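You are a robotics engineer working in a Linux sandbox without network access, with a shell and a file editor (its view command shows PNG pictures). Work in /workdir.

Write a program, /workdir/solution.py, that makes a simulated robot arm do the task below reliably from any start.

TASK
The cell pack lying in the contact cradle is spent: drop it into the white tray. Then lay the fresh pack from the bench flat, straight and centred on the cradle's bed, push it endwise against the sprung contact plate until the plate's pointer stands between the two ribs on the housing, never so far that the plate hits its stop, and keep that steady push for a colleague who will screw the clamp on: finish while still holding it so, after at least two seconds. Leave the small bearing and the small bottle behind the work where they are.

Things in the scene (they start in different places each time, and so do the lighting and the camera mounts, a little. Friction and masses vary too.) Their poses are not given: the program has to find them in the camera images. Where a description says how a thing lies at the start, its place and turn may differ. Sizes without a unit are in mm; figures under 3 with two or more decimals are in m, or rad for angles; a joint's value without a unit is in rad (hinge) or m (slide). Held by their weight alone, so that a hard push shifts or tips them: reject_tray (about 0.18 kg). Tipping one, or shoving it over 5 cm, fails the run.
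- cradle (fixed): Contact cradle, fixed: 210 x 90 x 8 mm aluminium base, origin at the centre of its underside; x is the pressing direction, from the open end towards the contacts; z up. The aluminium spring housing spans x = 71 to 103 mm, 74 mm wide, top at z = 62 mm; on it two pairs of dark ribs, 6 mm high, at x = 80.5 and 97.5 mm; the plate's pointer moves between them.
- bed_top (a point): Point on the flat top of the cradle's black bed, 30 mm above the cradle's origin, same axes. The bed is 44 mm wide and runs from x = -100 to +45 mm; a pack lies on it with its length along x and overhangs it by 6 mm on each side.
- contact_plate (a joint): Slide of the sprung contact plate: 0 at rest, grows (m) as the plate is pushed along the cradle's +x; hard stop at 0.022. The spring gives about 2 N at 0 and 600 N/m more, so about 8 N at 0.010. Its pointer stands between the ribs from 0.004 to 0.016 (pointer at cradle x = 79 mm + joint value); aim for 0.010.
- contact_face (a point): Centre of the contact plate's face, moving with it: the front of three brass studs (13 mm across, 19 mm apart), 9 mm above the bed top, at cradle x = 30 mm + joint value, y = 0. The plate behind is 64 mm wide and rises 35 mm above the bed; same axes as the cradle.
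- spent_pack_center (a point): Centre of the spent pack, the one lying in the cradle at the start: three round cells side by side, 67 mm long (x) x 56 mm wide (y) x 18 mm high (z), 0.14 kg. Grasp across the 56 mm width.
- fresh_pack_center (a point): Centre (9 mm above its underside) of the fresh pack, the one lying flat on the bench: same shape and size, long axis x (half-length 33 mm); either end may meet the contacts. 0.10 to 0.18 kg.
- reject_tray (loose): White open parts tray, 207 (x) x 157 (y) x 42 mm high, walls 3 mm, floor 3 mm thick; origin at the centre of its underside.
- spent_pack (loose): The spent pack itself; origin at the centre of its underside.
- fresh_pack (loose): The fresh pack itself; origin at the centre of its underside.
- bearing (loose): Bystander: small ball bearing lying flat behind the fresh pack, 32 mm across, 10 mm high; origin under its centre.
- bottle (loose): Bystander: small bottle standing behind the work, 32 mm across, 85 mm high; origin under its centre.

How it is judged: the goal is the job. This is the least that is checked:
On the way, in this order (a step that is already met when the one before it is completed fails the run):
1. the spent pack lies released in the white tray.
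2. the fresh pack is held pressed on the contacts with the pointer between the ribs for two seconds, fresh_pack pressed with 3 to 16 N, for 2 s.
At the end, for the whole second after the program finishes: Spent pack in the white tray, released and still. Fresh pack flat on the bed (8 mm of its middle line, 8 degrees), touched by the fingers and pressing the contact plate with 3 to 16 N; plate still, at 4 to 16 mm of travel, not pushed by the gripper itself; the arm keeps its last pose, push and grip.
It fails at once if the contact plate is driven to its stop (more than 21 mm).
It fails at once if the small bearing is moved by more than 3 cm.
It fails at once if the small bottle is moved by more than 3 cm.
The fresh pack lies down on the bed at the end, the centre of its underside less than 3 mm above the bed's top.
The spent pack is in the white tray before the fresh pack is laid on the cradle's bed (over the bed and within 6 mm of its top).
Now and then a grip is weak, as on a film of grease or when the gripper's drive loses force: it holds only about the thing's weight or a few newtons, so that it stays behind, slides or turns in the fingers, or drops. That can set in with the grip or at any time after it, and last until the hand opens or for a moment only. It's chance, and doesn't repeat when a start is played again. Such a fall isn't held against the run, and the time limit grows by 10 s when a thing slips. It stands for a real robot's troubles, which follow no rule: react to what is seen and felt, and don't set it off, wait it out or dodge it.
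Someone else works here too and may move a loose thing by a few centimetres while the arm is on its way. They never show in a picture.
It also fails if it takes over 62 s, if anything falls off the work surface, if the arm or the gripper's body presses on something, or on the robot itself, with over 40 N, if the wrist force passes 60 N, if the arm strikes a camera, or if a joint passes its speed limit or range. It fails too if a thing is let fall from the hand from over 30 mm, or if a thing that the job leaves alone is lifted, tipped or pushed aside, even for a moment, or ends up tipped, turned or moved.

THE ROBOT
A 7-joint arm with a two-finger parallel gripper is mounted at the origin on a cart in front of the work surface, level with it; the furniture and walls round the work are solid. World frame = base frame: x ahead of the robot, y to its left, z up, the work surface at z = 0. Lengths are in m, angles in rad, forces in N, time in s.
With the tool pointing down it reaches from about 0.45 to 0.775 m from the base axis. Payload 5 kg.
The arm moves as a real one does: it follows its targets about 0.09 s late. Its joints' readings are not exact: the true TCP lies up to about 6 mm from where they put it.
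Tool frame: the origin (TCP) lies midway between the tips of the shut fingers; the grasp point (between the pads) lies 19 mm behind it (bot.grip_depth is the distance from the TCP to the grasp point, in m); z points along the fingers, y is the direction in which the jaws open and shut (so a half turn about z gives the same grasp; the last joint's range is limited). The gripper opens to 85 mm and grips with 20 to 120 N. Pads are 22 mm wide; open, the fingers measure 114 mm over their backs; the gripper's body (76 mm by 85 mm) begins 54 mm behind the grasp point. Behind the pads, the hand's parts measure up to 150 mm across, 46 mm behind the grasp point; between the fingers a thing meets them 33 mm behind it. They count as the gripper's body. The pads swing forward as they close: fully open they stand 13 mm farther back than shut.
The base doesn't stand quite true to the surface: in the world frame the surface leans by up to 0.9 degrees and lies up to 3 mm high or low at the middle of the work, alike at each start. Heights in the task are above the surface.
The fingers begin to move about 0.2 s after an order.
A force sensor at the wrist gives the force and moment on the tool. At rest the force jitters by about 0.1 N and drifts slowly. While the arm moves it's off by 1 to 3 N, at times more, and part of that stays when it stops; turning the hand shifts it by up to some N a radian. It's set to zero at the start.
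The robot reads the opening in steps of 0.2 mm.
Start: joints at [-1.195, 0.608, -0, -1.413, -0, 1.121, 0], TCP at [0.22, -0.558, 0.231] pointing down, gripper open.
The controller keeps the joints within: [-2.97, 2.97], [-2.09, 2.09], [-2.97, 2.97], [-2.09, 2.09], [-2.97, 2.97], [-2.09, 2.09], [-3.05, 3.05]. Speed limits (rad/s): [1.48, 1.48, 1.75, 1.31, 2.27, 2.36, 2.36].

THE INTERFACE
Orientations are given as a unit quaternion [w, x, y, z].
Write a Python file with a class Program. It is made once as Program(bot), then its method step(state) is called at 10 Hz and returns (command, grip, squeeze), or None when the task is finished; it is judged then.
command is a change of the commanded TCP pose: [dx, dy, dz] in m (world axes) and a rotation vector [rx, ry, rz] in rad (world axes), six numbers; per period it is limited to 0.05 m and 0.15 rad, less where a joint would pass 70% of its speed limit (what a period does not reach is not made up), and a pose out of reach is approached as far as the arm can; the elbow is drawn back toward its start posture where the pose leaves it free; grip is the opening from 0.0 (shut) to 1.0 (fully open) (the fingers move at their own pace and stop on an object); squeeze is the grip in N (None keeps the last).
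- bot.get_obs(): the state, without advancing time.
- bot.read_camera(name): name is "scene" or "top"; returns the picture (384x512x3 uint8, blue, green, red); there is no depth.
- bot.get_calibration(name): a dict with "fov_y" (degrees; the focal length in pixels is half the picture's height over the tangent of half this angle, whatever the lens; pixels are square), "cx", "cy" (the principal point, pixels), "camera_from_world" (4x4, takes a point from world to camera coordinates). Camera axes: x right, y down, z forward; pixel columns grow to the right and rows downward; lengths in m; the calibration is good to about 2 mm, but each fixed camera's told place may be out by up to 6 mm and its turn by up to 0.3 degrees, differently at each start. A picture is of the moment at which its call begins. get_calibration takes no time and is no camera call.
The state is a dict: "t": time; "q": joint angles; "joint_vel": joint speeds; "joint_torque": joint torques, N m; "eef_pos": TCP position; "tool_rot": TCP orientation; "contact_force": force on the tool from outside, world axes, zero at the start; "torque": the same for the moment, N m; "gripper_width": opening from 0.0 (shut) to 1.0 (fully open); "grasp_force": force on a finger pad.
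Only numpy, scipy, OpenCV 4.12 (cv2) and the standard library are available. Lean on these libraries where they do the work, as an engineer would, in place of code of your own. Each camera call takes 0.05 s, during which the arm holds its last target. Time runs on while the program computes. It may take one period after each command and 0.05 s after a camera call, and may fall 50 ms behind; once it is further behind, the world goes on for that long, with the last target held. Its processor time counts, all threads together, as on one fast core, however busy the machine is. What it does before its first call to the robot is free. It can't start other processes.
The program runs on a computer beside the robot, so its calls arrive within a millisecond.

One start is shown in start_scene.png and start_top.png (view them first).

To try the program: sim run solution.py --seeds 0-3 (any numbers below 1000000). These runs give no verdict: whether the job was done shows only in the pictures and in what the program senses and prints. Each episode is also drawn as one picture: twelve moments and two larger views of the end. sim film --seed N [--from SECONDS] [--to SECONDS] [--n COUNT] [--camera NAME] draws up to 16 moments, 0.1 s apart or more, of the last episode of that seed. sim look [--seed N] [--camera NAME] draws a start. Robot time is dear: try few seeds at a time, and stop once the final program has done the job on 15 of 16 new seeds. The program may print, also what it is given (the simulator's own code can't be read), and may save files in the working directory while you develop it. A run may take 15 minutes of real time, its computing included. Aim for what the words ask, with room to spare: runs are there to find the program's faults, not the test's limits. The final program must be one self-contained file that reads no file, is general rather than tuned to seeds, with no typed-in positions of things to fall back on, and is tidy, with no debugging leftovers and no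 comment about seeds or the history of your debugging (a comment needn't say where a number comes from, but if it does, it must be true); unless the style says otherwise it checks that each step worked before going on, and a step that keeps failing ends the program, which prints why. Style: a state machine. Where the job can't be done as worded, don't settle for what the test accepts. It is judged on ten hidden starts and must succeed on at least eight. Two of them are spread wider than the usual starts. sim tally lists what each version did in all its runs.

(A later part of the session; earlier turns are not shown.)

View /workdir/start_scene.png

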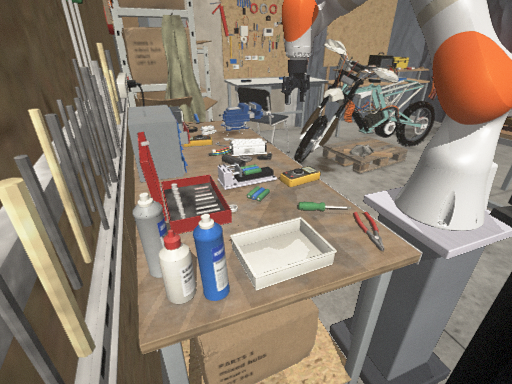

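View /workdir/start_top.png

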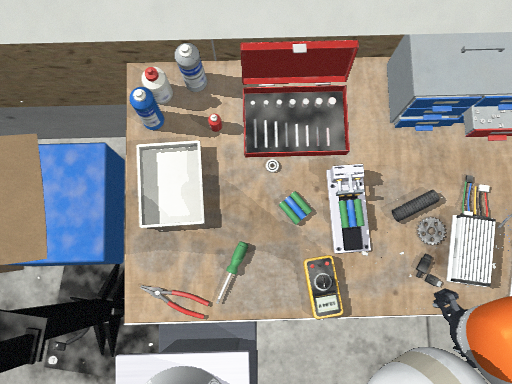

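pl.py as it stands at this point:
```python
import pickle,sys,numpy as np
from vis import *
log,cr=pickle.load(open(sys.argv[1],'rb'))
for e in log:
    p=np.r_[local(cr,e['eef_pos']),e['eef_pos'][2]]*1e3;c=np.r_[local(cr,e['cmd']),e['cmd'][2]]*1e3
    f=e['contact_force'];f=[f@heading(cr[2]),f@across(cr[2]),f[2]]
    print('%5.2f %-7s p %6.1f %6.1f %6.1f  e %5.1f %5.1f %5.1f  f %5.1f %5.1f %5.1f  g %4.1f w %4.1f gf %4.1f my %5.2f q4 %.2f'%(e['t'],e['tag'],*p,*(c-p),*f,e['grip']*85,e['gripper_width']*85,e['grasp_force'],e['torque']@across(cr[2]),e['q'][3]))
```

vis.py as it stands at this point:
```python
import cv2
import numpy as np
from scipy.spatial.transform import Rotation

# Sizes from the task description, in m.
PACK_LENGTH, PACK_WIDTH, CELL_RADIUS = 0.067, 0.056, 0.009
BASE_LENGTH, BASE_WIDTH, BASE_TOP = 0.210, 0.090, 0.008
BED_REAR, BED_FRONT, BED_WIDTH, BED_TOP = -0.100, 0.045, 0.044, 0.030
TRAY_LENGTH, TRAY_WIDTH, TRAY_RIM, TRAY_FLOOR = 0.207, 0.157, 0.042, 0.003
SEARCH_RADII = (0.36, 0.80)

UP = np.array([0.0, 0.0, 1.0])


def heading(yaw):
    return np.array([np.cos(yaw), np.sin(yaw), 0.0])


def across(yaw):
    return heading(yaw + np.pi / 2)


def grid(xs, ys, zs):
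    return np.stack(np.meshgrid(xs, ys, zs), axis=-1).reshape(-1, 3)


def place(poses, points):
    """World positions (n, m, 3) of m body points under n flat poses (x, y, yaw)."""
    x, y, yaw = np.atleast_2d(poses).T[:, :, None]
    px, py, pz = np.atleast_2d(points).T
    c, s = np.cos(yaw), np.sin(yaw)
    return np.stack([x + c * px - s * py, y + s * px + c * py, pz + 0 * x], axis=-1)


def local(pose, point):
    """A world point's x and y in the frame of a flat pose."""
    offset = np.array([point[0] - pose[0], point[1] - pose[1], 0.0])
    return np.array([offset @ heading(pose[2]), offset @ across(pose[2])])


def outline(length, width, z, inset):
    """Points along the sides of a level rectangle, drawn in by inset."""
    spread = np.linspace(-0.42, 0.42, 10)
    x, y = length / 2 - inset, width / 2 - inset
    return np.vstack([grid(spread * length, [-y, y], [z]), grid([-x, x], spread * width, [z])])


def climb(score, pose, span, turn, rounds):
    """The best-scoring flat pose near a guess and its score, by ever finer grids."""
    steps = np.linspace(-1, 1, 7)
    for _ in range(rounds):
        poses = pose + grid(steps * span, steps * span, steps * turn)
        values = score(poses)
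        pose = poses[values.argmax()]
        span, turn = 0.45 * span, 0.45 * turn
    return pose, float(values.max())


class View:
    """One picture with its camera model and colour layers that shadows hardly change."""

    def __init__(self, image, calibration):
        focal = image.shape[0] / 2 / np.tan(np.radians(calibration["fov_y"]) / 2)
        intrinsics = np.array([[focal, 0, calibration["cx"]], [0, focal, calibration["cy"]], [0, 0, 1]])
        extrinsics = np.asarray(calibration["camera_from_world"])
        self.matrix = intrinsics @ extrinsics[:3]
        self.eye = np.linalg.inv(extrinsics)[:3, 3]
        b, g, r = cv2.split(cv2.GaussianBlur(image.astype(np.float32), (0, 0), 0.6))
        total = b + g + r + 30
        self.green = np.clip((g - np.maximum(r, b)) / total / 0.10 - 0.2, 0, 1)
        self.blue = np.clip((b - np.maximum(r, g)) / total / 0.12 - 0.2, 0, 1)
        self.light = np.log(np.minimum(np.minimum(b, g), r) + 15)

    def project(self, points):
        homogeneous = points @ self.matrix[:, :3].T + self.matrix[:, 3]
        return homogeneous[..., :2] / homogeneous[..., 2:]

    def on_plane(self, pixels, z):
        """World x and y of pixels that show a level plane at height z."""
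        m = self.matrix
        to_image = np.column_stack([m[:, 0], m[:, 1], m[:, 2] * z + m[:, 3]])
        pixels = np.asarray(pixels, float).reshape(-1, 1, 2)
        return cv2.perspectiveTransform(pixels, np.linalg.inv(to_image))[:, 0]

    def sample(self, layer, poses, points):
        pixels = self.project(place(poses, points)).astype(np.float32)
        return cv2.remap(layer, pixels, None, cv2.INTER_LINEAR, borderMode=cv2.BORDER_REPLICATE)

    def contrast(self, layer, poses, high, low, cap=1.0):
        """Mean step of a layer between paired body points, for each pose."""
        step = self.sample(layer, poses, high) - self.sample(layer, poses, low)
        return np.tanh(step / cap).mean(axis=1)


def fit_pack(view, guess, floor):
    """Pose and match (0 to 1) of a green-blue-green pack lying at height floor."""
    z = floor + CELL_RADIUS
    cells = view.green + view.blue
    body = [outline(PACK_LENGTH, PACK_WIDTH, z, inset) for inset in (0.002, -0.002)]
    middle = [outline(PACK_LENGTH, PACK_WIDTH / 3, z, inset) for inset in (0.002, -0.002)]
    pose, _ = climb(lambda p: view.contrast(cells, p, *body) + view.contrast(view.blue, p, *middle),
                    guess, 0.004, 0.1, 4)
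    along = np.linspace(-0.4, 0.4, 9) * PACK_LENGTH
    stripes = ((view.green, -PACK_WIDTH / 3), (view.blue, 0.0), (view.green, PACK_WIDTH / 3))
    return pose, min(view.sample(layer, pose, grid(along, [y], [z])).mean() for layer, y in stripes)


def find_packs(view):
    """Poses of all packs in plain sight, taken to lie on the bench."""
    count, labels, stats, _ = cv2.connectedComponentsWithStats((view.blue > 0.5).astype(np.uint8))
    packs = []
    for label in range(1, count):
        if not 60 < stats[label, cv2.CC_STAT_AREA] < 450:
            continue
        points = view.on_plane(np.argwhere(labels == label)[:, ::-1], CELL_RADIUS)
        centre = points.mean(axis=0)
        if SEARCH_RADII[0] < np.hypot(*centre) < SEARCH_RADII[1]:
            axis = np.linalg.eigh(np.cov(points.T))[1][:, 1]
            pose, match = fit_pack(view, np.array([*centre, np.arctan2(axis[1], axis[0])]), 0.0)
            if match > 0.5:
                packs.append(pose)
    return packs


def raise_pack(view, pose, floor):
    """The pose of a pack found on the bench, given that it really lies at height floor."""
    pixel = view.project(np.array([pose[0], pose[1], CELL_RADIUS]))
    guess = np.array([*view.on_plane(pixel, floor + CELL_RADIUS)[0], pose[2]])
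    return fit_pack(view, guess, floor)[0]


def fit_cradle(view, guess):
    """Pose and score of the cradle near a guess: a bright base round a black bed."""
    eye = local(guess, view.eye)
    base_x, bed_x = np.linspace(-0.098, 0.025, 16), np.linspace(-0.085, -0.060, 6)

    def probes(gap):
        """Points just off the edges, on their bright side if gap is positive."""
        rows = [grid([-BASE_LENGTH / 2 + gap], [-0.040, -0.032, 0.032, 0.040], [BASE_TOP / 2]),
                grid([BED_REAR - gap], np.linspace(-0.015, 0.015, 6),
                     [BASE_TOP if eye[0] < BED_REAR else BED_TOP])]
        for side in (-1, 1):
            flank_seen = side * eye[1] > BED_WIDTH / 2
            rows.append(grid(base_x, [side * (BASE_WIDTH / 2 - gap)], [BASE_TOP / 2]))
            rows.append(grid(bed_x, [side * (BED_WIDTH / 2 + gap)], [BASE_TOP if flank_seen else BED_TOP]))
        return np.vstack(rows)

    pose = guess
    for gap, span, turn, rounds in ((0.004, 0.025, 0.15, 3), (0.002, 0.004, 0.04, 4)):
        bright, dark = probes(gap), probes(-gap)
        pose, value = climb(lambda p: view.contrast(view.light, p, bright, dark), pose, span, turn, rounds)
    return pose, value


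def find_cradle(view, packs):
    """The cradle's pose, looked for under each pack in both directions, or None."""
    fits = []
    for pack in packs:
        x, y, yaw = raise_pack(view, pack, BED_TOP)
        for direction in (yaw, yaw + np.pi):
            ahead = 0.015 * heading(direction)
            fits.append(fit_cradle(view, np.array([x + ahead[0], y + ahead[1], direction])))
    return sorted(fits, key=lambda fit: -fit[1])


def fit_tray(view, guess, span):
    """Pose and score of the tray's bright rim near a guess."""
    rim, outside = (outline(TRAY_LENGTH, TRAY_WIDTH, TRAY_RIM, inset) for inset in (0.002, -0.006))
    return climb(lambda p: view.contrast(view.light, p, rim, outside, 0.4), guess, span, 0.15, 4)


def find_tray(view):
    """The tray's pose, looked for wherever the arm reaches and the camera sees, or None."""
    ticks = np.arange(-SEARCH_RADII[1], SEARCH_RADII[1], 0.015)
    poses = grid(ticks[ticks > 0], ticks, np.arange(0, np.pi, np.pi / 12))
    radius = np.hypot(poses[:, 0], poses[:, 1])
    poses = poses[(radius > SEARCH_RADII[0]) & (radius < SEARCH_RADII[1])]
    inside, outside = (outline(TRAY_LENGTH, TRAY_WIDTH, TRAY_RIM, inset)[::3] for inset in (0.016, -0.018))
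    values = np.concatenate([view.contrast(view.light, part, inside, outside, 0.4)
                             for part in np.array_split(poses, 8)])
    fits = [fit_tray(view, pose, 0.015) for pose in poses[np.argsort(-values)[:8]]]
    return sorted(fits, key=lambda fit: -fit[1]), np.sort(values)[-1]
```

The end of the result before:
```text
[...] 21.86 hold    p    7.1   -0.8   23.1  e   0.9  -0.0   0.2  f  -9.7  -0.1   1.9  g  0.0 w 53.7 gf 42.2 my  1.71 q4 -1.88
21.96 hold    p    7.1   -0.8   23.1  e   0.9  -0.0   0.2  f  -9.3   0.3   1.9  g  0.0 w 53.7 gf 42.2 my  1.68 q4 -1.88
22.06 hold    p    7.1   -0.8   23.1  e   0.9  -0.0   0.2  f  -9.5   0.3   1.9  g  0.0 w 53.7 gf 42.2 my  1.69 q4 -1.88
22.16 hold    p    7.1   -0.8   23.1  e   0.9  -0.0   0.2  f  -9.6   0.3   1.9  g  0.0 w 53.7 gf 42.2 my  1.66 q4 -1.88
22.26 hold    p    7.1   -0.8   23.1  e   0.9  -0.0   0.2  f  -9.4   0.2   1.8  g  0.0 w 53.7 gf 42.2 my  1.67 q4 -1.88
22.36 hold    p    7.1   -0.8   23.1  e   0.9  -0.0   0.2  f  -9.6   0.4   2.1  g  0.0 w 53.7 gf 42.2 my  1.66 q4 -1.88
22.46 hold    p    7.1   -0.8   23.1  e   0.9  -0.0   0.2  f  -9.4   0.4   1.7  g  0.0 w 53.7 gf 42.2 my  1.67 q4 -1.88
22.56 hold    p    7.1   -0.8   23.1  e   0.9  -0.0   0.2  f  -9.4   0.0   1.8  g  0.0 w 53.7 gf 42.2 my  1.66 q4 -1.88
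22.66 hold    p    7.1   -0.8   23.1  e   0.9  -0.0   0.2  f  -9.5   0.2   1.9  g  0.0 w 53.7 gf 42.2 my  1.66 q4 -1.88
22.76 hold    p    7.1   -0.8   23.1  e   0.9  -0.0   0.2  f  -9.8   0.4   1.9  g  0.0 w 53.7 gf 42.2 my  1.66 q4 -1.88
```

```bash
cd /workdir; python3 - <<'E'
v=open('vis.py').read()
geo=v[v.index('UP = np.array'):v.index('def find_cradle')]
head='''"""Swap the cell pack in the contact cradle and hold the fresh one against the sprung plate.

The top camera finds the cradle, the tray and the packs; the scene camera watches whether they
stay put while the arm hides them from above. Cameras and arm disagree by several millimetres,
so the fingers feel for the cradle's bed to tie the two together. The push is measured from
where the contacts are felt and is checked against the spring's force.

Program is a state machine. Each state is a generator that yields once per control period and
returns the next state.
"""
from collections import Counter

import cv2
import numpy as np
from scipy.spatial.transform import Rotation

# The things (m, N).
PACK_LENGTH, PACK_WIDTH, CELL_RADIUS = 0.067, 0.056, 0.009
BASE_LENGTH, BASE_WIDTH, BASE_TOP = 0.210, 0.090, 0.008
BED_REAR, BED_FRONT, BED_WIDTH, BED_TOP = -0.100, 0.045, 0.044, 0.030
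HOUSING_X, HOUSING_TOP = 0.089, 0.062
CONTACT_X = 0.030 - PACK_LENGTH / 2     # cradle x of a pack's centre as it meets the contacts
SPRING_PRELOAD, SPRING_RATE, PLATE_TRAVEL = 2.0, 600.0, 0.010
TRAY_LENGTH, TRAY_WIDTH, TRAY_RIM, TRAY_FLOOR = 0.207, 0.157, 0.042, 0.003

# The robot (m, N, s).
PERIOD = 0.1
FULL_OPENING, PAD_WIDTH, PAD_SWING = 0.085, 0.022, 0.013
TOOL_LENGTH = 0.30                      # from the wrist's centre to the TCP
WRIST_MIN_RADIUS = 0.43                 # nearer the base axis the elbow runs out of range
SEARCH_RADII = (0.36, 0.80)
STIFFNESS_DOWN, STIFFNESS_SIDEWAYS = 40e3, 15e3

# How the job is done (m, N, s).
CARRY_HEIGHT = 0.095                    # clears the cradle, the tray and the small bottle
TIP_CLEARANCE = 0.002                   # fingertips above the underside of a gripped pack
PICK_OPENING, RELEASE_OPENING = 0.072, 0.066
LIGHT_SQUEEZE, FIRM_SQUEEZE = 20.0, 50.0
TOUCH_FORCE, TOUCH_SPEED = 3.0, 0.005
DROP_HEIGHT = 0.010
LAY_GAP = 0.014                         # between the pack and the contacts as it is laid down
HOLD_TIME = 2.6
MAX_SETBACKS = 4                        # per state

'''
rest='''def find_cradle(view, packs):
    """The cradle's pose, looked for under each pack in both directions, or None."""
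    housing = grid([HOUSING_X], np.linspace(-0.025, 0.025, 5), [HOUSING_TOP])
    bed = grid([BED_REAR + 0.015], np.linspace(-0.012, 0.012, 5), [BED_TOP])
    fits = []
    for pack in packs:
        x, y, yaw = raise_pack(view, pack, BED_TOP)
        for direction in (yaw, yaw + np.pi):
            ahead = 0.015 * heading(direction)
            pose, value = fit_cradle(view, np.array([x + ahead[0], y + ahead[1], direction]))
            if value > 0.3 and view.contrast(view.light, pose, housing, bed)[0] > 0.3:
                fits.append((pose, value))
    return max(fits, key=lambda fit: fit[1])[0] if fits else None


def fit_tray(view, guess, span):
    """Pose and score of the tray's bright rim near a guess."""
    rim, outside = (outline(TRAY_LENGTH, TRAY_WIDTH, TRAY_RIM, inset) for inset in (0.002, -0.006))
    return climb(lambda p: view.contrast(view.light, p, rim, outside, 0.4), guess, span, 0.15, 4)


def find_tray(view, guess=None):
    """The tray's pose, looked for near a guess or else wherever the arm reaches, or None."""
    turns = np.arange(0, np.pi, np.pi / 12)
    if guess is None:
        ticks = np.arange(-SEARCH_RADII[1], SEARCH_RADII[1], 0.015)
        poses = grid(ticks[ticks > 0], ticks, turns)
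        radius = np.hypot(poses[:, 0], poses[:, 1])
        poses = poses[(radius > SEARCH_RADII[0]) & (radius < SEARCH_RADII[1])]
    else:
        ticks = np.linspace(-0.07, 0.07, 15)
        poses = guess + grid(ticks, ticks, turns)
    inside, outside = (outline(TRAY_LENGTH, TRAY_WIDTH, TRAY_RIM, inset)[::3] for inset in (0.016, -0.018))
    values = np.concatenate([view.contrast(view.light, part, inside, outside, 0.4)
                             for part in np.array_split(poses, 8)])
    fits = [fit_tray(view, pose, 0.015) for pose in poses[np.argsort(-values)[:5]]]
    pose, value = max(fits, key=lambda fit: fit[1])
    return pose if value > 0.6 else None


def pack_moved(before, now, centre, unhidden):
    """Whether the cell colours round a point differ between two views from one camera.

    Colour that has gone counts only if the hand cannot be hiding it (unhidden).
    """
    ring = place([centre[0], centre[1], 0.0], outline(0.13, 0.13, centre[2], 0.0))[0]
    window = np.zeros(now.blue.shape, np.uint8)
    cv2.fillConvexPoly(window, cv2.convexHull(now.project(ring).astype(np.int32)), 1)

    def only_in(first, second):
        count = 0
        for one, other in ((first.green, second.green), (first.blue, second.blue)):
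            count += np.count_nonzero(window & (one > 0.7) & (cv2.dilate(other, None) < 0.2))
        return count

    return only_in(now, before) > 12 or (unhidden and only_in(before, now) > 25)


def tip_setback(opening):
    """How far behind the TCP the fingertips stand at an opening."""
    return PAD_SWING * (opening / FULL_OPENING) ** 2.4


def grip_height(floor):
    """TCP height for gripping a pack that lies at height floor."""
    return floor + TIP_CLEARANCE - tip_setback(PACK_WIDTH)


def azimuth(point):
    return np.arctan2(point[..., 1], point[..., 0])


def tool_rotation(yaw, lean):
    """Tool down with its jaws across yaw and the wrist leaning towards yaw."""
    return Rotation.from_euler("ZYX", [yaw, lean, np.pi])


class Arm:
    """The commanded pose (x, y, z, yaw, lean) and grip, and the motions made with them."""

    def __init__(self, state):
        self.state = state
        self.pose = self.measured_pose()
        self.sent = self.pose.copy()
        self.opening = FULL_OPENING
        self.squeeze = LIGHT_SQUEEZE

    @property
    def position(self):
        return np.array(self.state["eef_pos"])

    @property
    def force(self):
        return np.array(self.state["contact_force"])

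    @property
    def width(self):
        return self.state["gripper_width"] * FULL_OPENING

    def measured_pose(self):
        yaw, lean, _ = Rotation.from_quat(self.state["tool_rot"], scalar_first=True).as_euler("ZYX")
        return np.array([*self.position, yaw, lean])

    def has_pack(self):
        return abs(self.width - PACK_WIDTH) < 0.006

    def grips_firmly(self):
        return self.has_pack() and self.state["grasp_force"] > 0.5 * LIGHT_SQUEEZE

    def command(self):
        turn = tool_rotation(*self.pose[3:]) * tool_rotation(*self.sent[3:]).inv()
        change = np.concatenate([self.pose[:3] - self.sent[:3], turn.as_rotvec()])
        self.sent = self.pose.copy()
        return change, self.opening / FULL_OPENING, self.squeeze

    def jaw_yaw(self, yaw, point, near=None):
        """Of the half turns that give the same grasp at a point, the nearest one in the wrist's range."""
        near = self.pose[3] if near is None else near
        options = [o for o in yaw + np.pi * np.arange(-4, 5) if abs(o - azimuth(point)) < 2.4]
        return min(options, key=lambda option: abs(option - near))

    def pause(self, seconds):
        for _ in range(round(seconds / PERIOD)):
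            yield

    def rest_force(self):
        """Waits for the arm to stand and returns the mean force on it."""
        yield
        readings = []
        for _ in range(3):
            yield
            readings.append(self.force)
        return np.mean(readings, axis=0)

    def path(self, goal, steps):
        """Poses along a smooth straight move, bent outwards where it passes too near the base."""
        share = np.linspace(0, 1, steps + 1)[:, None]
        poses = self.pose + (goal - self.pose) * share ** 2 * (3 - 2 * share)
        toward = np.column_stack([np.cos(poses[:, 3]), np.sin(poses[:, 3])])
        wrist = poses[:, :2] + TOOL_LENGTH * np.sin(poses[:, 4:]) * toward
        radius = np.linalg.norm(wrist, axis=1, keepdims=True)
        least = min(WRIST_MIN_RADIUS, radius[0, 0], radius[-1, 0])
        poses[:, :2] += wrist * np.maximum(least / radius - 1, 0)
        return poses

    def glide(self, point, yaw=None, lean=0.0, speed=0.45, keep_going=lambda: True):
        """Moves through free space. Returns False if keep_going gave out on the way."""
        goal = np.array([*point, self.pose[3] if yaw is None else yaw, lean])
        trial = self.path(goal, 40)
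        swing, reach = azimuth(trial), np.hypot(trial[:, 0], trial[:, 1])
        rates = np.abs(np.diff([swing / 0.92, reach / 0.19, trial[:, 2] / 0.25, trial[:, 3] / 1.35,
                                (trial[:, 3] - swing) / 1.45, trial[:, 4] / 0.5]))
        travel = np.linalg.norm(np.diff(trial[:, :3], axis=0), axis=1) / speed
        steps = max(2, int(np.ceil(40 * max(rates.max(), travel.max()) / PERIOD)))
        for self.pose in self.path(goal, steps)[1:]:
            yield
            if not keep_going():
                return False
        return True

    def arrive(self):
        """Lets the arm catch up in free space and makes up for any motion the controller cut short."""
        yield from self.pause(0.2)
        goal, reached = self.pose.copy(), self.measured_pose()
        reached[3] = goal[3] + (reached[3] - goal[3] + np.pi) % (2 * np.pi) - np.pi
        if np.linalg.norm(goal[:3] - reached[:3]) > 0.001 or np.abs(goal[3:] - reached[3:]).max() > 0.01:
            self.pose, self.sent = reached, reached.copy()
            yield from self.glide(goal[:3], *goal[3:])
            yield from self.pause(0.2)

    def to_height(self, z, **options):
        return (yield from self.glide([*self.pose[:2], z], lean=self.pose[4], **options))

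    def feel_down(self, lowest, slow_below, speed=2 * TOUCH_SPEED):
        """Lowers the hand until it touches, eases off and returns the TCP height of the touch.

        Returns None if it gets down to lowest freely.
        """
        yield from self.pause(0.2)
        readings = [self.force[2]]
        while self.pose[2] > lowest:
            step = PERIOD * (TOUCH_SPEED if self.pose[2] < slow_below else speed)
            self.pose[2] = max(lowest, self.pose[2] - step)
            yield
            push = self.force[2] - np.median(readings[-8:])
            if push > TOUCH_FORCE:
                height = self.position[2] + 0.5 * push / STIFFNESS_DOWN
                self.pose[2] = height + 0.001
                yield
                return height
            readings.append(self.force[2])
        return None

    def open(self, opening):
        """Opens the fingers and waits for them."""
        self.opening = opening
        for _ in range(12):
            yield
            if self.width > opening - 0.002:
                break

    def grip_pack(self):
        """Closes the fingers. Returns whether they have a firm hold across a pack."""
        self.opening, self.squeeze = 0.0, LIGHT_SQUEEZE
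        yield from self.pause(0.3)
        for _ in range(6):
            yield
            if self.grips_firmly():
                yield
                break
        return self.grips_firmly()


class Abort(Exception):
    """The job cannot be finished."""


class Program:
    def __init__(self, bot):
        self.bot = bot
        self.arm = None
        self.state = self.survey
        self.running = self.state()
        self.setbacks = Counter()
        self.cradle = self.tray = None      # flat poses (x, y, yaw) as the top camera has them
        self.packs = {}                     # likewise, under "spent" and "fresh"
        self.wanted = "spent"               # the pack being dealt with
        self.scene = None                   # the scene view from when those poses were seen
        self.shift = np.zeros(3)            # from the top camera's coordinates to the arm's
        self.dropped_at = None              # where the arm let the spent pack go
        self.lay_height = None              # TCP height at which the held pack lies on the bed
        self.push_zero = None               # force reading along the bed with no push

    def step(self, state):
        if self.arm is None:
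            self.arm = Arm(state)
        self.arm.state = state
        while self.state is not None:
            try:
                next(self.running)
                return self.arm.command()
            except StopIteration as finished:
                self.state = finished.value
                self.running = self.state and self.state()
            except Abort as reason:
                print(f"Stopped: {reason}")
                self.state = None
        return None

    # Helpers

    def setback(self, reason, next_state):
        """Counts a failure of the current state and gives up once there are too many."""
        name = self.state.__name__
        self.setbacks[name] += 1
        if self.setbacks[name] > MAX_SETBACKS:
            raise Abort(f"{name} keeps failing: {reason}")
        print(f"{self.arm.state['t']:.1f} s, {name}: {reason}")
        return next_state

    def view(self, name):
        return View(self.bot.read_camera(name), self.bot.get_calibration(name))

    def at(self, pose, x=0.0, y=0.0, z=0.0):
        """A point of a seen thing in the arm's coordinates."""
        return place(pose, [x, y, z])[0, 0] + self.shift

    def hand_on_cradle(self):
        return local(self.cradle, self.arm.position - self.shift)

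    def in_tray(self, pack):
        return bool(np.all(np.abs(local(self.tray, pack)) < np.array([TRAY_LENGTH, TRAY_WIDTH]) / 2 - 0.02))

    def floor_under(self, pack):
        x, y = local(self.cradle, pack)
        if BED_REAR < x < BED_FRONT and abs(y) < BED_WIDTH / 2:
            return BED_TOP
        return TRAY_FLOOR if self.in_tray(pack) else 0.0

    def note_pack_at_hand(self):
        self.packs[self.wanted] = np.array([*(self.arm.position - self.shift)[:2], self.arm.pose[3]])

    def rise(self, **options):
        height = CARRY_HEIGHT + self.shift[2]
        if self.arm.pose[2] > height - 0.002:
            return True
        return (yield from self.arm.to_height(height, **options))

    def stand_aside(self, things, attempt):
        """Swings the arm out of the top camera's line of sight, to the other side on each new attempt."""
        bearings = [azimuth(thing) for thing in things]
        margin = 0.34 + 0.08 * attempt
        sides = sorted([max(bearings) + margin, min(bearings) - margin],
                       key=lambda side: abs(side - azimuth(self.arm.pose) - 0.05))
        side = sides[attempt % 2]
        yield from self.rise()
        yaw = np.clip(self.arm.pose[3], side - 2.4, side + 2.4)
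        yield from self.arm.glide(0.48 * heading(side) + UP * self.arm.pose[2], yaw)

    def update_packs(self, view):
        """Matches the packs in sight to the known ones. Returns the names of those seen."""
        seen = find_packs(view)[:2]
        names = min((("spent", "fresh"), ("fresh", "spent")), key=lambda order: sum(
            np.linalg.norm(pose[:2] - self.packs[name][:2]) for name, pose in zip(order, seen)))
        for name, pose in zip(names, seen):
            self.packs[name] = raise_pack(view, pose, self.floor_under(pose))
        return names[:len(seen)]

    # States

    def survey(self):
        """Finds everything from the start pose."""
        yield
        top = self.view("top")
        self.scene = self.view("scene")
        packs = find_packs(top)
        self.cradle, self.tray = find_cradle(top, packs), find_tray(top)
        if len(packs) != 2 or self.cradle is None or self.tray is None:
            yield from self.arm.glide(self.arm.pose[:3] + 0.02 * UP)
            return self.setback("cannot see the cradle, the tray and two packs", self.survey)
        spent, fresh = sorted(packs, key=lambda pack: np.linalg.norm(local(self.cradle, pack)))
        self.packs = {"spent": raise_pack(top, spent, BED_TOP), "fresh": fresh}
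        return self.touch_bed

    def touch_bed(self):
        """Finds the bed's height with the shut fingers, behind the spent pack."""
        arm = self.arm
        pack_rear = local(self.cradle, self.packs["spent"])[0] - PACK_LENGTH / 2
        x = np.clip(pack_rear - 0.034, BED_REAR + 0.006, BED_REAR + 0.02) + 0.006 * self.setbacks["touch_bed"]
        spot = self.at(self.cradle, x, z=BED_TOP)
        lean = np.arcsin(max(WRIST_MIN_RADIUS + 0.005 - np.hypot(*spot[:2]), 0) / TOOL_LENGTH)
        corner = PAD_WIDTH / 2 * np.sin(lean)
        arm.opening = 0.0
        yield from arm.glide([*spot[:2], CARRY_HEIGHT], arm.jaw_yaw(self.cradle[2], spot, azimuth(spot)), lean)
        yield from arm.arrive()
        yield from arm.to_height(spot[2] + corner + 0.011)
        height = yield from arm.feel_down(spot[2] - 0.013, spot[2] + corner + 0.006)
        if height is None:
            yield from self.rise()
            return self.setback("the fingers did not meet the bed", self.touch_bed)
        self.shift[2] = height - corner - BED_TOP
        return self.centre_on_bed

    def centre_on_bed(self):
        """Finds the bed's middle line by closing the fingers on its flanks while the arm gives way."""
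        arm, side = self.arm, across(self.cradle[2])
        top = arm.pose[2]
        yield from arm.open(0.078)
        yield from arm.to_height(top - 0.018, speed=0.05)
        zero = yield from arm.rest_force()
        push = 0.0
        while abs(push) < TOUCH_FORCE and arm.opening > BED_WIDTH - 0.004:
            arm.opening -= 0.002
            yield
            push = (arm.force - zero) @ side
        arm.pose[:3] += side * np.sign(push) * max(arm.width - BED_WIDTH, 0) / 2
        arm.opening = BED_WIDTH - 0.004
        centred = False
        for _ in range(14):
            yield
            push = (arm.force - zero) @ side
            centred = abs(arm.width - BED_WIDTH) < 0.002 and arm.state["grasp_force"] > 1 and abs(push) < 8
            if centred:
                self.shift += side * self.hand_on_cradle()[1]
                break
            arm.pose[:3] += side * 0.5 * push / STIFFNESS_SIDEWAYS
        yield from arm.open(PICK_OPENING)
        yield from arm.to_height(top + 0.03)
        if not centred:
            yield from self.rise()
            return self.setback("the fingers did not close on the bed", self.touch_bed)
        return self.pick

    def look(self):
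        """Sees from above where the packs and the tray are now."""
        things = [self.packs["fresh"]] + ([self.packs["spent"]] if self.wanted == "spent" else [])
        yield from self.stand_aside(things, self.setbacks["look"])
        yield
        top = self.view("top")
        self.scene = self.view("scene")
        tray = find_tray(top, self.tray)
        if tray is not None:
            self.tray = tray
        seen = self.update_packs(top)
        if "fresh" not in seen or self.wanted not in seen:
            return self.setback("a pack is out of sight", self.look)
        if self.wanted == "spent" and self.in_tray(self.packs["spent"]):
            if self.dropped_at is not None:
                # The jaws centred the pack along the cradle's x, which ties down that axis too.
                along = heading(self.cradle[2])
                error = (self.dropped_at - self.at(self.packs["spent"])) @ along
                if abs(error) < 0.016:
                    self.shift += along * error
            self.wanted = "fresh"
        self.dropped_at = None
        return self.pick

    def pick(self):
        """Grips the wanted pack across its width and lifts it."""
        arm, pack = self.arm, self.packs[self.wanted]
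        floor = self.floor_under(pack)
        spot = self.at(pack, z=floor)
        centre = np.array([pack[0], pack[1], floor + CELL_RADIUS])
        setback = tip_setback(PICK_OPENING)
        arm.opening = PICK_OPENING
        yaw = arm.jaw_yaw(pack[2], spot, (arm.pose[3] + azimuth(spot)) / 2)
        yield from arm.glide([*spot[:2], arm.pose[2]], yaw)
        yield from arm.arrive()
        if pack_moved(self.scene, self.view("scene"), centre, unhidden=floor < BED_TOP):
            return self.setback("the pack has been moved", self.look)
        yield from arm.to_height(spot[2] + 2 * CELL_RADIUS + 0.005 - setback)
        if pack_moved(self.scene, self.view("scene"), centre, unhidden=False):
            return self.setback("the pack has been moved", self.look)

        if floor == BED_TOP:
            blocked = (yield from arm.feel_down(grip_height(spot[2]), 0.0, 0.015)) is not None
        else:
            height = yield from arm.feel_down(spot[2] - setback - 0.012, spot[2] - setback + 0.005, 0.015)
            blocked = height is None or height + setback > spot[2] + CELL_RADIUS
            if not blocked:
                yield from arm.to_height(grip_height(height + setback))
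        if blocked:
            return self.setback("the fingers did not get down beside the pack", self.look)

        if not (yield from arm.grip_pack()):
            yield from arm.open(PICK_OPENING)
            if not (yield from arm.grip_pack()):
                yield from arm.open(PICK_OPENING)
                return self.setback("no firm grip on the pack", self.look)
        arm.squeeze = FIRM_SQUEEZE
        if not (yield from self.rise(keep_going=arm.has_pack)):
            return self.setback("the pack slipped on lifting", self.let_go)
        return self.discard if self.wanted == "spent" else self.lay

    def let_go(self):
        """After a slip: sets down whatever is still between the fingers and opens them."""
        arm = self.arm
        self.note_pack_at_hand()
        arm.squeeze = LIGHT_SQUEEZE
        yield from arm.pause(0.5)
        if arm.width > CELL_RADIUS and arm.state["grasp_force"] > 1:
            floor = self.floor_under(self.packs[self.wanted]) + self.shift[2]
            yield from arm.feel_down(floor + 0.004, floor + 0.012, 0.02)
            yield from arm.open(min(arm.width + 0.012, FULL_OPENING))
        return self.look

    def discard(self):
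        """Carries the spent pack to the tray and lets it go just above the floor."""
        arm = self.arm
        spot = self.at(self.tray, z=TRAY_FLOOR)
        yaw = arm.jaw_yaw(self.cradle[2] + np.pi / 2, spot, azimuth(spot))
        if not (yield from arm.glide([*spot[:2], arm.pose[2]], yaw, keep_going=arm.has_pack)):
            return self.setback("the pack slipped on the way", self.let_go)
        yield from arm.arrive()
        before, _ = fit_tray(self.scene, self.tray, 0.02)
        now, _ = fit_tray(self.view("scene"), before, 0.04)
        if np.linalg.norm(now[:2] - before[:2]) > 0.015 and not self.setbacks["discard"] > 1:
            return self.setback("the tray has been moved", self.look_for_tray)
        if not (yield from arm.to_height(spot[2] + DROP_HEIGHT + 0.008, speed=0.12, keep_going=arm.has_pack)):
            return self.setback("the pack slipped over the tray", self.let_go)
        yield from arm.feel_down(grip_height(spot[2] + DROP_HEIGHT), 0.0, 0.015)
        self.note_pack_at_hand()
        self.dropped_at = arm.position if arm.has_pack() else None
        yield from arm.open(RELEASE_OPENING)
        return self.look

    def look_for_tray(self):
        """Sees from above where the tray is now, with the spent pack in hand."""
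        yield from self.stand_aside([self.tray], self.setbacks["look_for_tray"])
        yield
        tray = find_tray(self.view("top"), self.tray)
        if tray is None:
            return self.setback("the tray is out of sight", self.look_for_tray)
        self.tray, self.scene = tray, self.view("scene")
        return self.discard

    def lay(self):
        """Carries the fresh pack to the cradle and lowers it until it is felt to lie on the bed."""
        arm = self.arm
        spot = self.at(self.cradle, CONTACT_X - LAY_GAP, z=BED_TOP)
        expected = grip_height(spot[2])
        yaw = arm.jaw_yaw(self.cradle[2], spot)
        if not (yield from arm.glide([*spot[:2], arm.pose[2]], yaw, keep_going=arm.has_pack)):
            return self.setback("the pack slipped on the way", self.let_go)
        yield from arm.arrive()
        if not (yield from arm.to_height(expected + 0.010, speed=0.12, keep_going=arm.has_pack)):
            return self.setback("the pack slipped over the bed", self.let_go)
        height = yield from arm.feel_down(expected - 0.005, expected + 0.006)
        if height is None or not arm.has_pack():
            self.note_pack_at_hand()
            yield from arm.open(RELEASE_OPENING)
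            return self.setback("the pack was not felt on the bed", self.look)
        if abs(height - expected) > 0.002 or not arm.grips_firmly():
            return self.setback("the pack has shifted in the fingers", self.regrip)
        self.lay_height = height
        return self.push

    def regrip(self):
        """Lets the pack settle flat on the bed and takes a new grip on it."""
        arm = self.arm
        self.note_pack_at_hand()
        yield from arm.open(RELEASE_OPENING)
        expected = grip_height(BED_TOP + self.shift[2])
        if self.setbacks["lay"] + self.setbacks["push"] + self.setbacks["hold"] > 2:
            return self.look
        if (yield from arm.feel_down(expected, 0.0)) is not None or not (yield from arm.grip_pack()):
            yield from arm.open(RELEASE_OPENING)
            return self.setback("no firm grip on the pack", self.look)
        arm.squeeze = FIRM_SQUEEZE
        yield from arm.glide(self.at(self.cradle, CONTACT_X - LAY_GAP) * [1, 1, 0] + UP * (expected + 0.002))
        self.lay_height = yield from arm.feel_down(expected - 0.004, expected + 0.006)
        if self.lay_height is None:
            yield from arm.open(RELEASE_OPENING)
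            return self.setback("the pack was not felt on the bed", self.look)
        return self.push

    def push(self):
        """Slides the pack up to the contacts and on by the plate's travel."""
        arm, along = self.arm, heading(self.cradle[2])
        arm.pose[2] = self.lay_height + 0.0004
        zero = yield from arm.rest_force()
        readings, contact = [zero @ along] * 3, None
        while contact is None or self.hand_on_cradle()[0] < contact + PLATE_TRAVEL - 0.0007:
            arm.pose[:3] += 0.001 * along
            arm.pose[2] += 0.5 * max(arm.force[2] - zero[2] - 4.0, 0) / STIFFNESS_DOWN
            yield
            x = self.hand_on_cradle()[0]
            self.push_zero = np.median(readings[-8:])
            load = self.push_zero - arm.force @ along
            if load < 0.65 * SPRING_PRELOAD and (contact is None or x < contact + 0.003):
                contact = None
                readings.append(arm.force @ along)
            elif contact is None:
                contact = x - 0.0005
            if load > SPRING_PRELOAD + 1.4 * PLATE_TRAVEL * SPRING_RATE:
                break
            if not arm.has_pack() or (contact is None and x > CONTACT_X + 0.012):
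                return self.setback("the contacts were not felt", self.back_off)
        load = self.push_zero - (yield from arm.rest_force()) @ along
        by_force = (load - SPRING_PRELOAD) / SPRING_RATE
        by_position = self.hand_on_cradle()[0] - contact
        if max(abs(by_force - PLATE_TRAVEL), abs(by_position - PLATE_TRAVEL)) > 0.0035:
            return self.setback(f"{load:.1f} N after {by_position * 1000:.1f} mm is not the spring", self.back_off)
        print(f"Pushing with {load:.1f} N, {by_position * 1000:.1f} mm past the first contact.")
        return self.hold

    def hold(self):
        """Keeps the push and checks that it stays."""
        arm, along = self.arm, heading(self.cradle[2])
        loads = []
        for _ in range(round(HOLD_TIME / PERIOD)):
            yield
            loads.append(self.push_zero - arm.force @ along)
            lost = np.mean(loads[:4]) - np.mean(loads[-3:])
            too_light = np.mean(loads[-3:]) < SPRING_PRELOAD + 0.55 * PLATE_TRAVEL * SPRING_RATE
            if lost > 1.2 or too_light or not arm.grips_firmly():
                return self.setback("the pack gave way", self.back_off)
        print("Done: the fresh pack is held on the contacts.")
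        return None

    def back_off(self):
        """Lets the plate return, so that the pack can be gripped anew where the plate leaves it."""
        arm = self.arm
        spot = self.at(self.cradle, CONTACT_X - 0.004)
        yield from arm.glide([*spot[:2], arm.pose[2]], speed=0.03)
        yield from arm.pause(0.2)
        return self.regrip
'''
open('solution.py','w').write(head+geo+rest)
E
cat > wrap.py <<'E'


import pickle as _pk, os as _os, time as _time
_Base = Program
class Program(_Base):
    def __init__(self, bot):
        super().__init__(bot); self._log=[]; self._views=[]
    def view(self, name):
        im=self.bot.read_camera(name); cal=self.bot.get_calibration(name)
        self._views.append((self.arm.state['t'],self.state.__name__,name,im,cal))
        return View(im,cal)
    def _save(self):
        _pk.dump(dict(log=self._log,views=self._views,cradle=self.cradle,tray=self.tray,shift=self.shift,packs=self.packs),open(self._fn,'wb'))
    def step(self, st):
        if not self._log:
            self._fn='/workdir/logs/r%03d.pkl'%len(_os.listdir('/workdir/logs')); open(self._fn,'wb').close(); print(self._fn)
        tag=self.state.__name__
        self._log.append(dict(st,tag=tag,cmd=self.arm.pose.copy() if self.arm else np.r_[st['eef_pos'],0,0],grip=self.arm.opening if self.arm else .085))
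        r=super().step(st)
        if r is None:
            print('shift',(self.shift*1e3).round(1),'cradle',self.cradle.round(3))
            self._views.append((st['t'],'end','scene',self.bot.read_camera('scene'),self.bot.get_calibration('scene')))
        if r is None or self.state.__name__!=tag or len(self._log)%30==0: self._save()
        return r
E
cat > pl.py <<'E'
import pickle,sys,numpy as np
from solution import *
D=pickle.load(open('logs/r%03d.pkl'%int(sys.argv[1]),'rb'));cr=D['cradle']
a,b=(float(sys.argv[2]),float(sys.argv[3])) if len(sys.argv)>2 else (None,None)
if a is None:
    tag=None;o=[]
    for e in D['log']:
        if e['tag']!=tag: tag=e['tag'];o.append([tag,e['t'],0])
        o[-1][2]=max(o[-1][2],np.linalg.norm(e['contact_force']))
    print(' '.join('%s@%.1f(%.0fN)'%tuple(x) for x in o),'end %.1f'%e['t']);sys.exit()
for e in D['log']:
    if not a<=e['t']<=b: continue
    p=np.r_[local(cr,e['eef_pos']-D['shift']),e['eef_pos'][2]-D['shift'][2]]*1e3;c=np.r_[local(cr,e['cmd'][:3]-D['shift']),e['cmd'][2]-D['shift'][2]]*1e3
    f=e['contact_force'];f=[f@heading(cr[2]),f@across(cr[2]),f[2]]
    print('%5.2f %-7s p %6.1f %6.1f %5.1f e %4.1f %4.1f %4.1f f %5.1f %5.1f %5.1f g %4.1f w %4.1f gf %4.1f my %5.2f'%(e['t'],e['tag'][:7],*p,*(c-p),*f,e['grip']*1e3,e['gripper_width']*85,e['grasp_force'],e['torque']@across(cr[2])))
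E
mkdir -p logs; cat solution.py wrap.py > dev.py; sim run dev.py --seeds 0-1; python3 pl.py 0; python3 pl.py 1
```

```text
seed 0: ran (39.96 s, 0.36 s of it while the program computed)
  peaks (forces smoothed over 0.04 s; joint_speed as a share of its limit): {'wrist_N': 22.39, 'joint_speed': 0.64}
  printed:
    /workdir/logs/r000.pkl
    30.8 s, lay: the pack has shifted in the fingers
    Pushing with 9.2 N, 10.5 mm past the first contact.
    Done: the fresh pack is held on the contacts.
    shift [-2.2 -1.1 -2.9] cradle [0.474 0.006 0.076]
seed 1: ran (36.63 s, 0.33 s of it while the program computed)
  peaks (forces smoothed over 0.04 s; joint_speed as a share of its limit): {'wrist_N': 16.32, 'joint_speed': 0.63}
  printed:
    /workdir/logs/r001.pkl
    27.6 s, lay: the pack has shifted in the fingers
    Pushing with 8.6 N, 10.6 mm past the first contact.
    Done: the fresh pack is held on the contacts.
    shift [ 9.9 -7.5  1.6] cradle [ 0.487 -0.311  0.128]
seed 0 drawn, picture: /workdir/pics/film_27_0.png
seed 1 drawn, picture: /workdir/pics/film_27_1.png
2 run
survey@0.0(0N) touch_bed@0.5(11N) centre_on_bed@6.5(22N) pick@11.2(9N) discard@14.7(3N) look@19.1(2N) pick@21.0(9N) lay@26.3(6N) regrip@30.9(15N) push@33.2(31N) hold@36.1(12N) end 38.6
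survey@0.0(0N) touch_bed@0.5(11N) centre_on_bed@4.4(36N) pick@8.4(7N) discard@11.7(2N) look@16.5(2N) pick@18.1(8N) lay@24.0(3N) regrip@27.7(12N) push@30.2(9N) hold@32.8(9N) end 35.3
```

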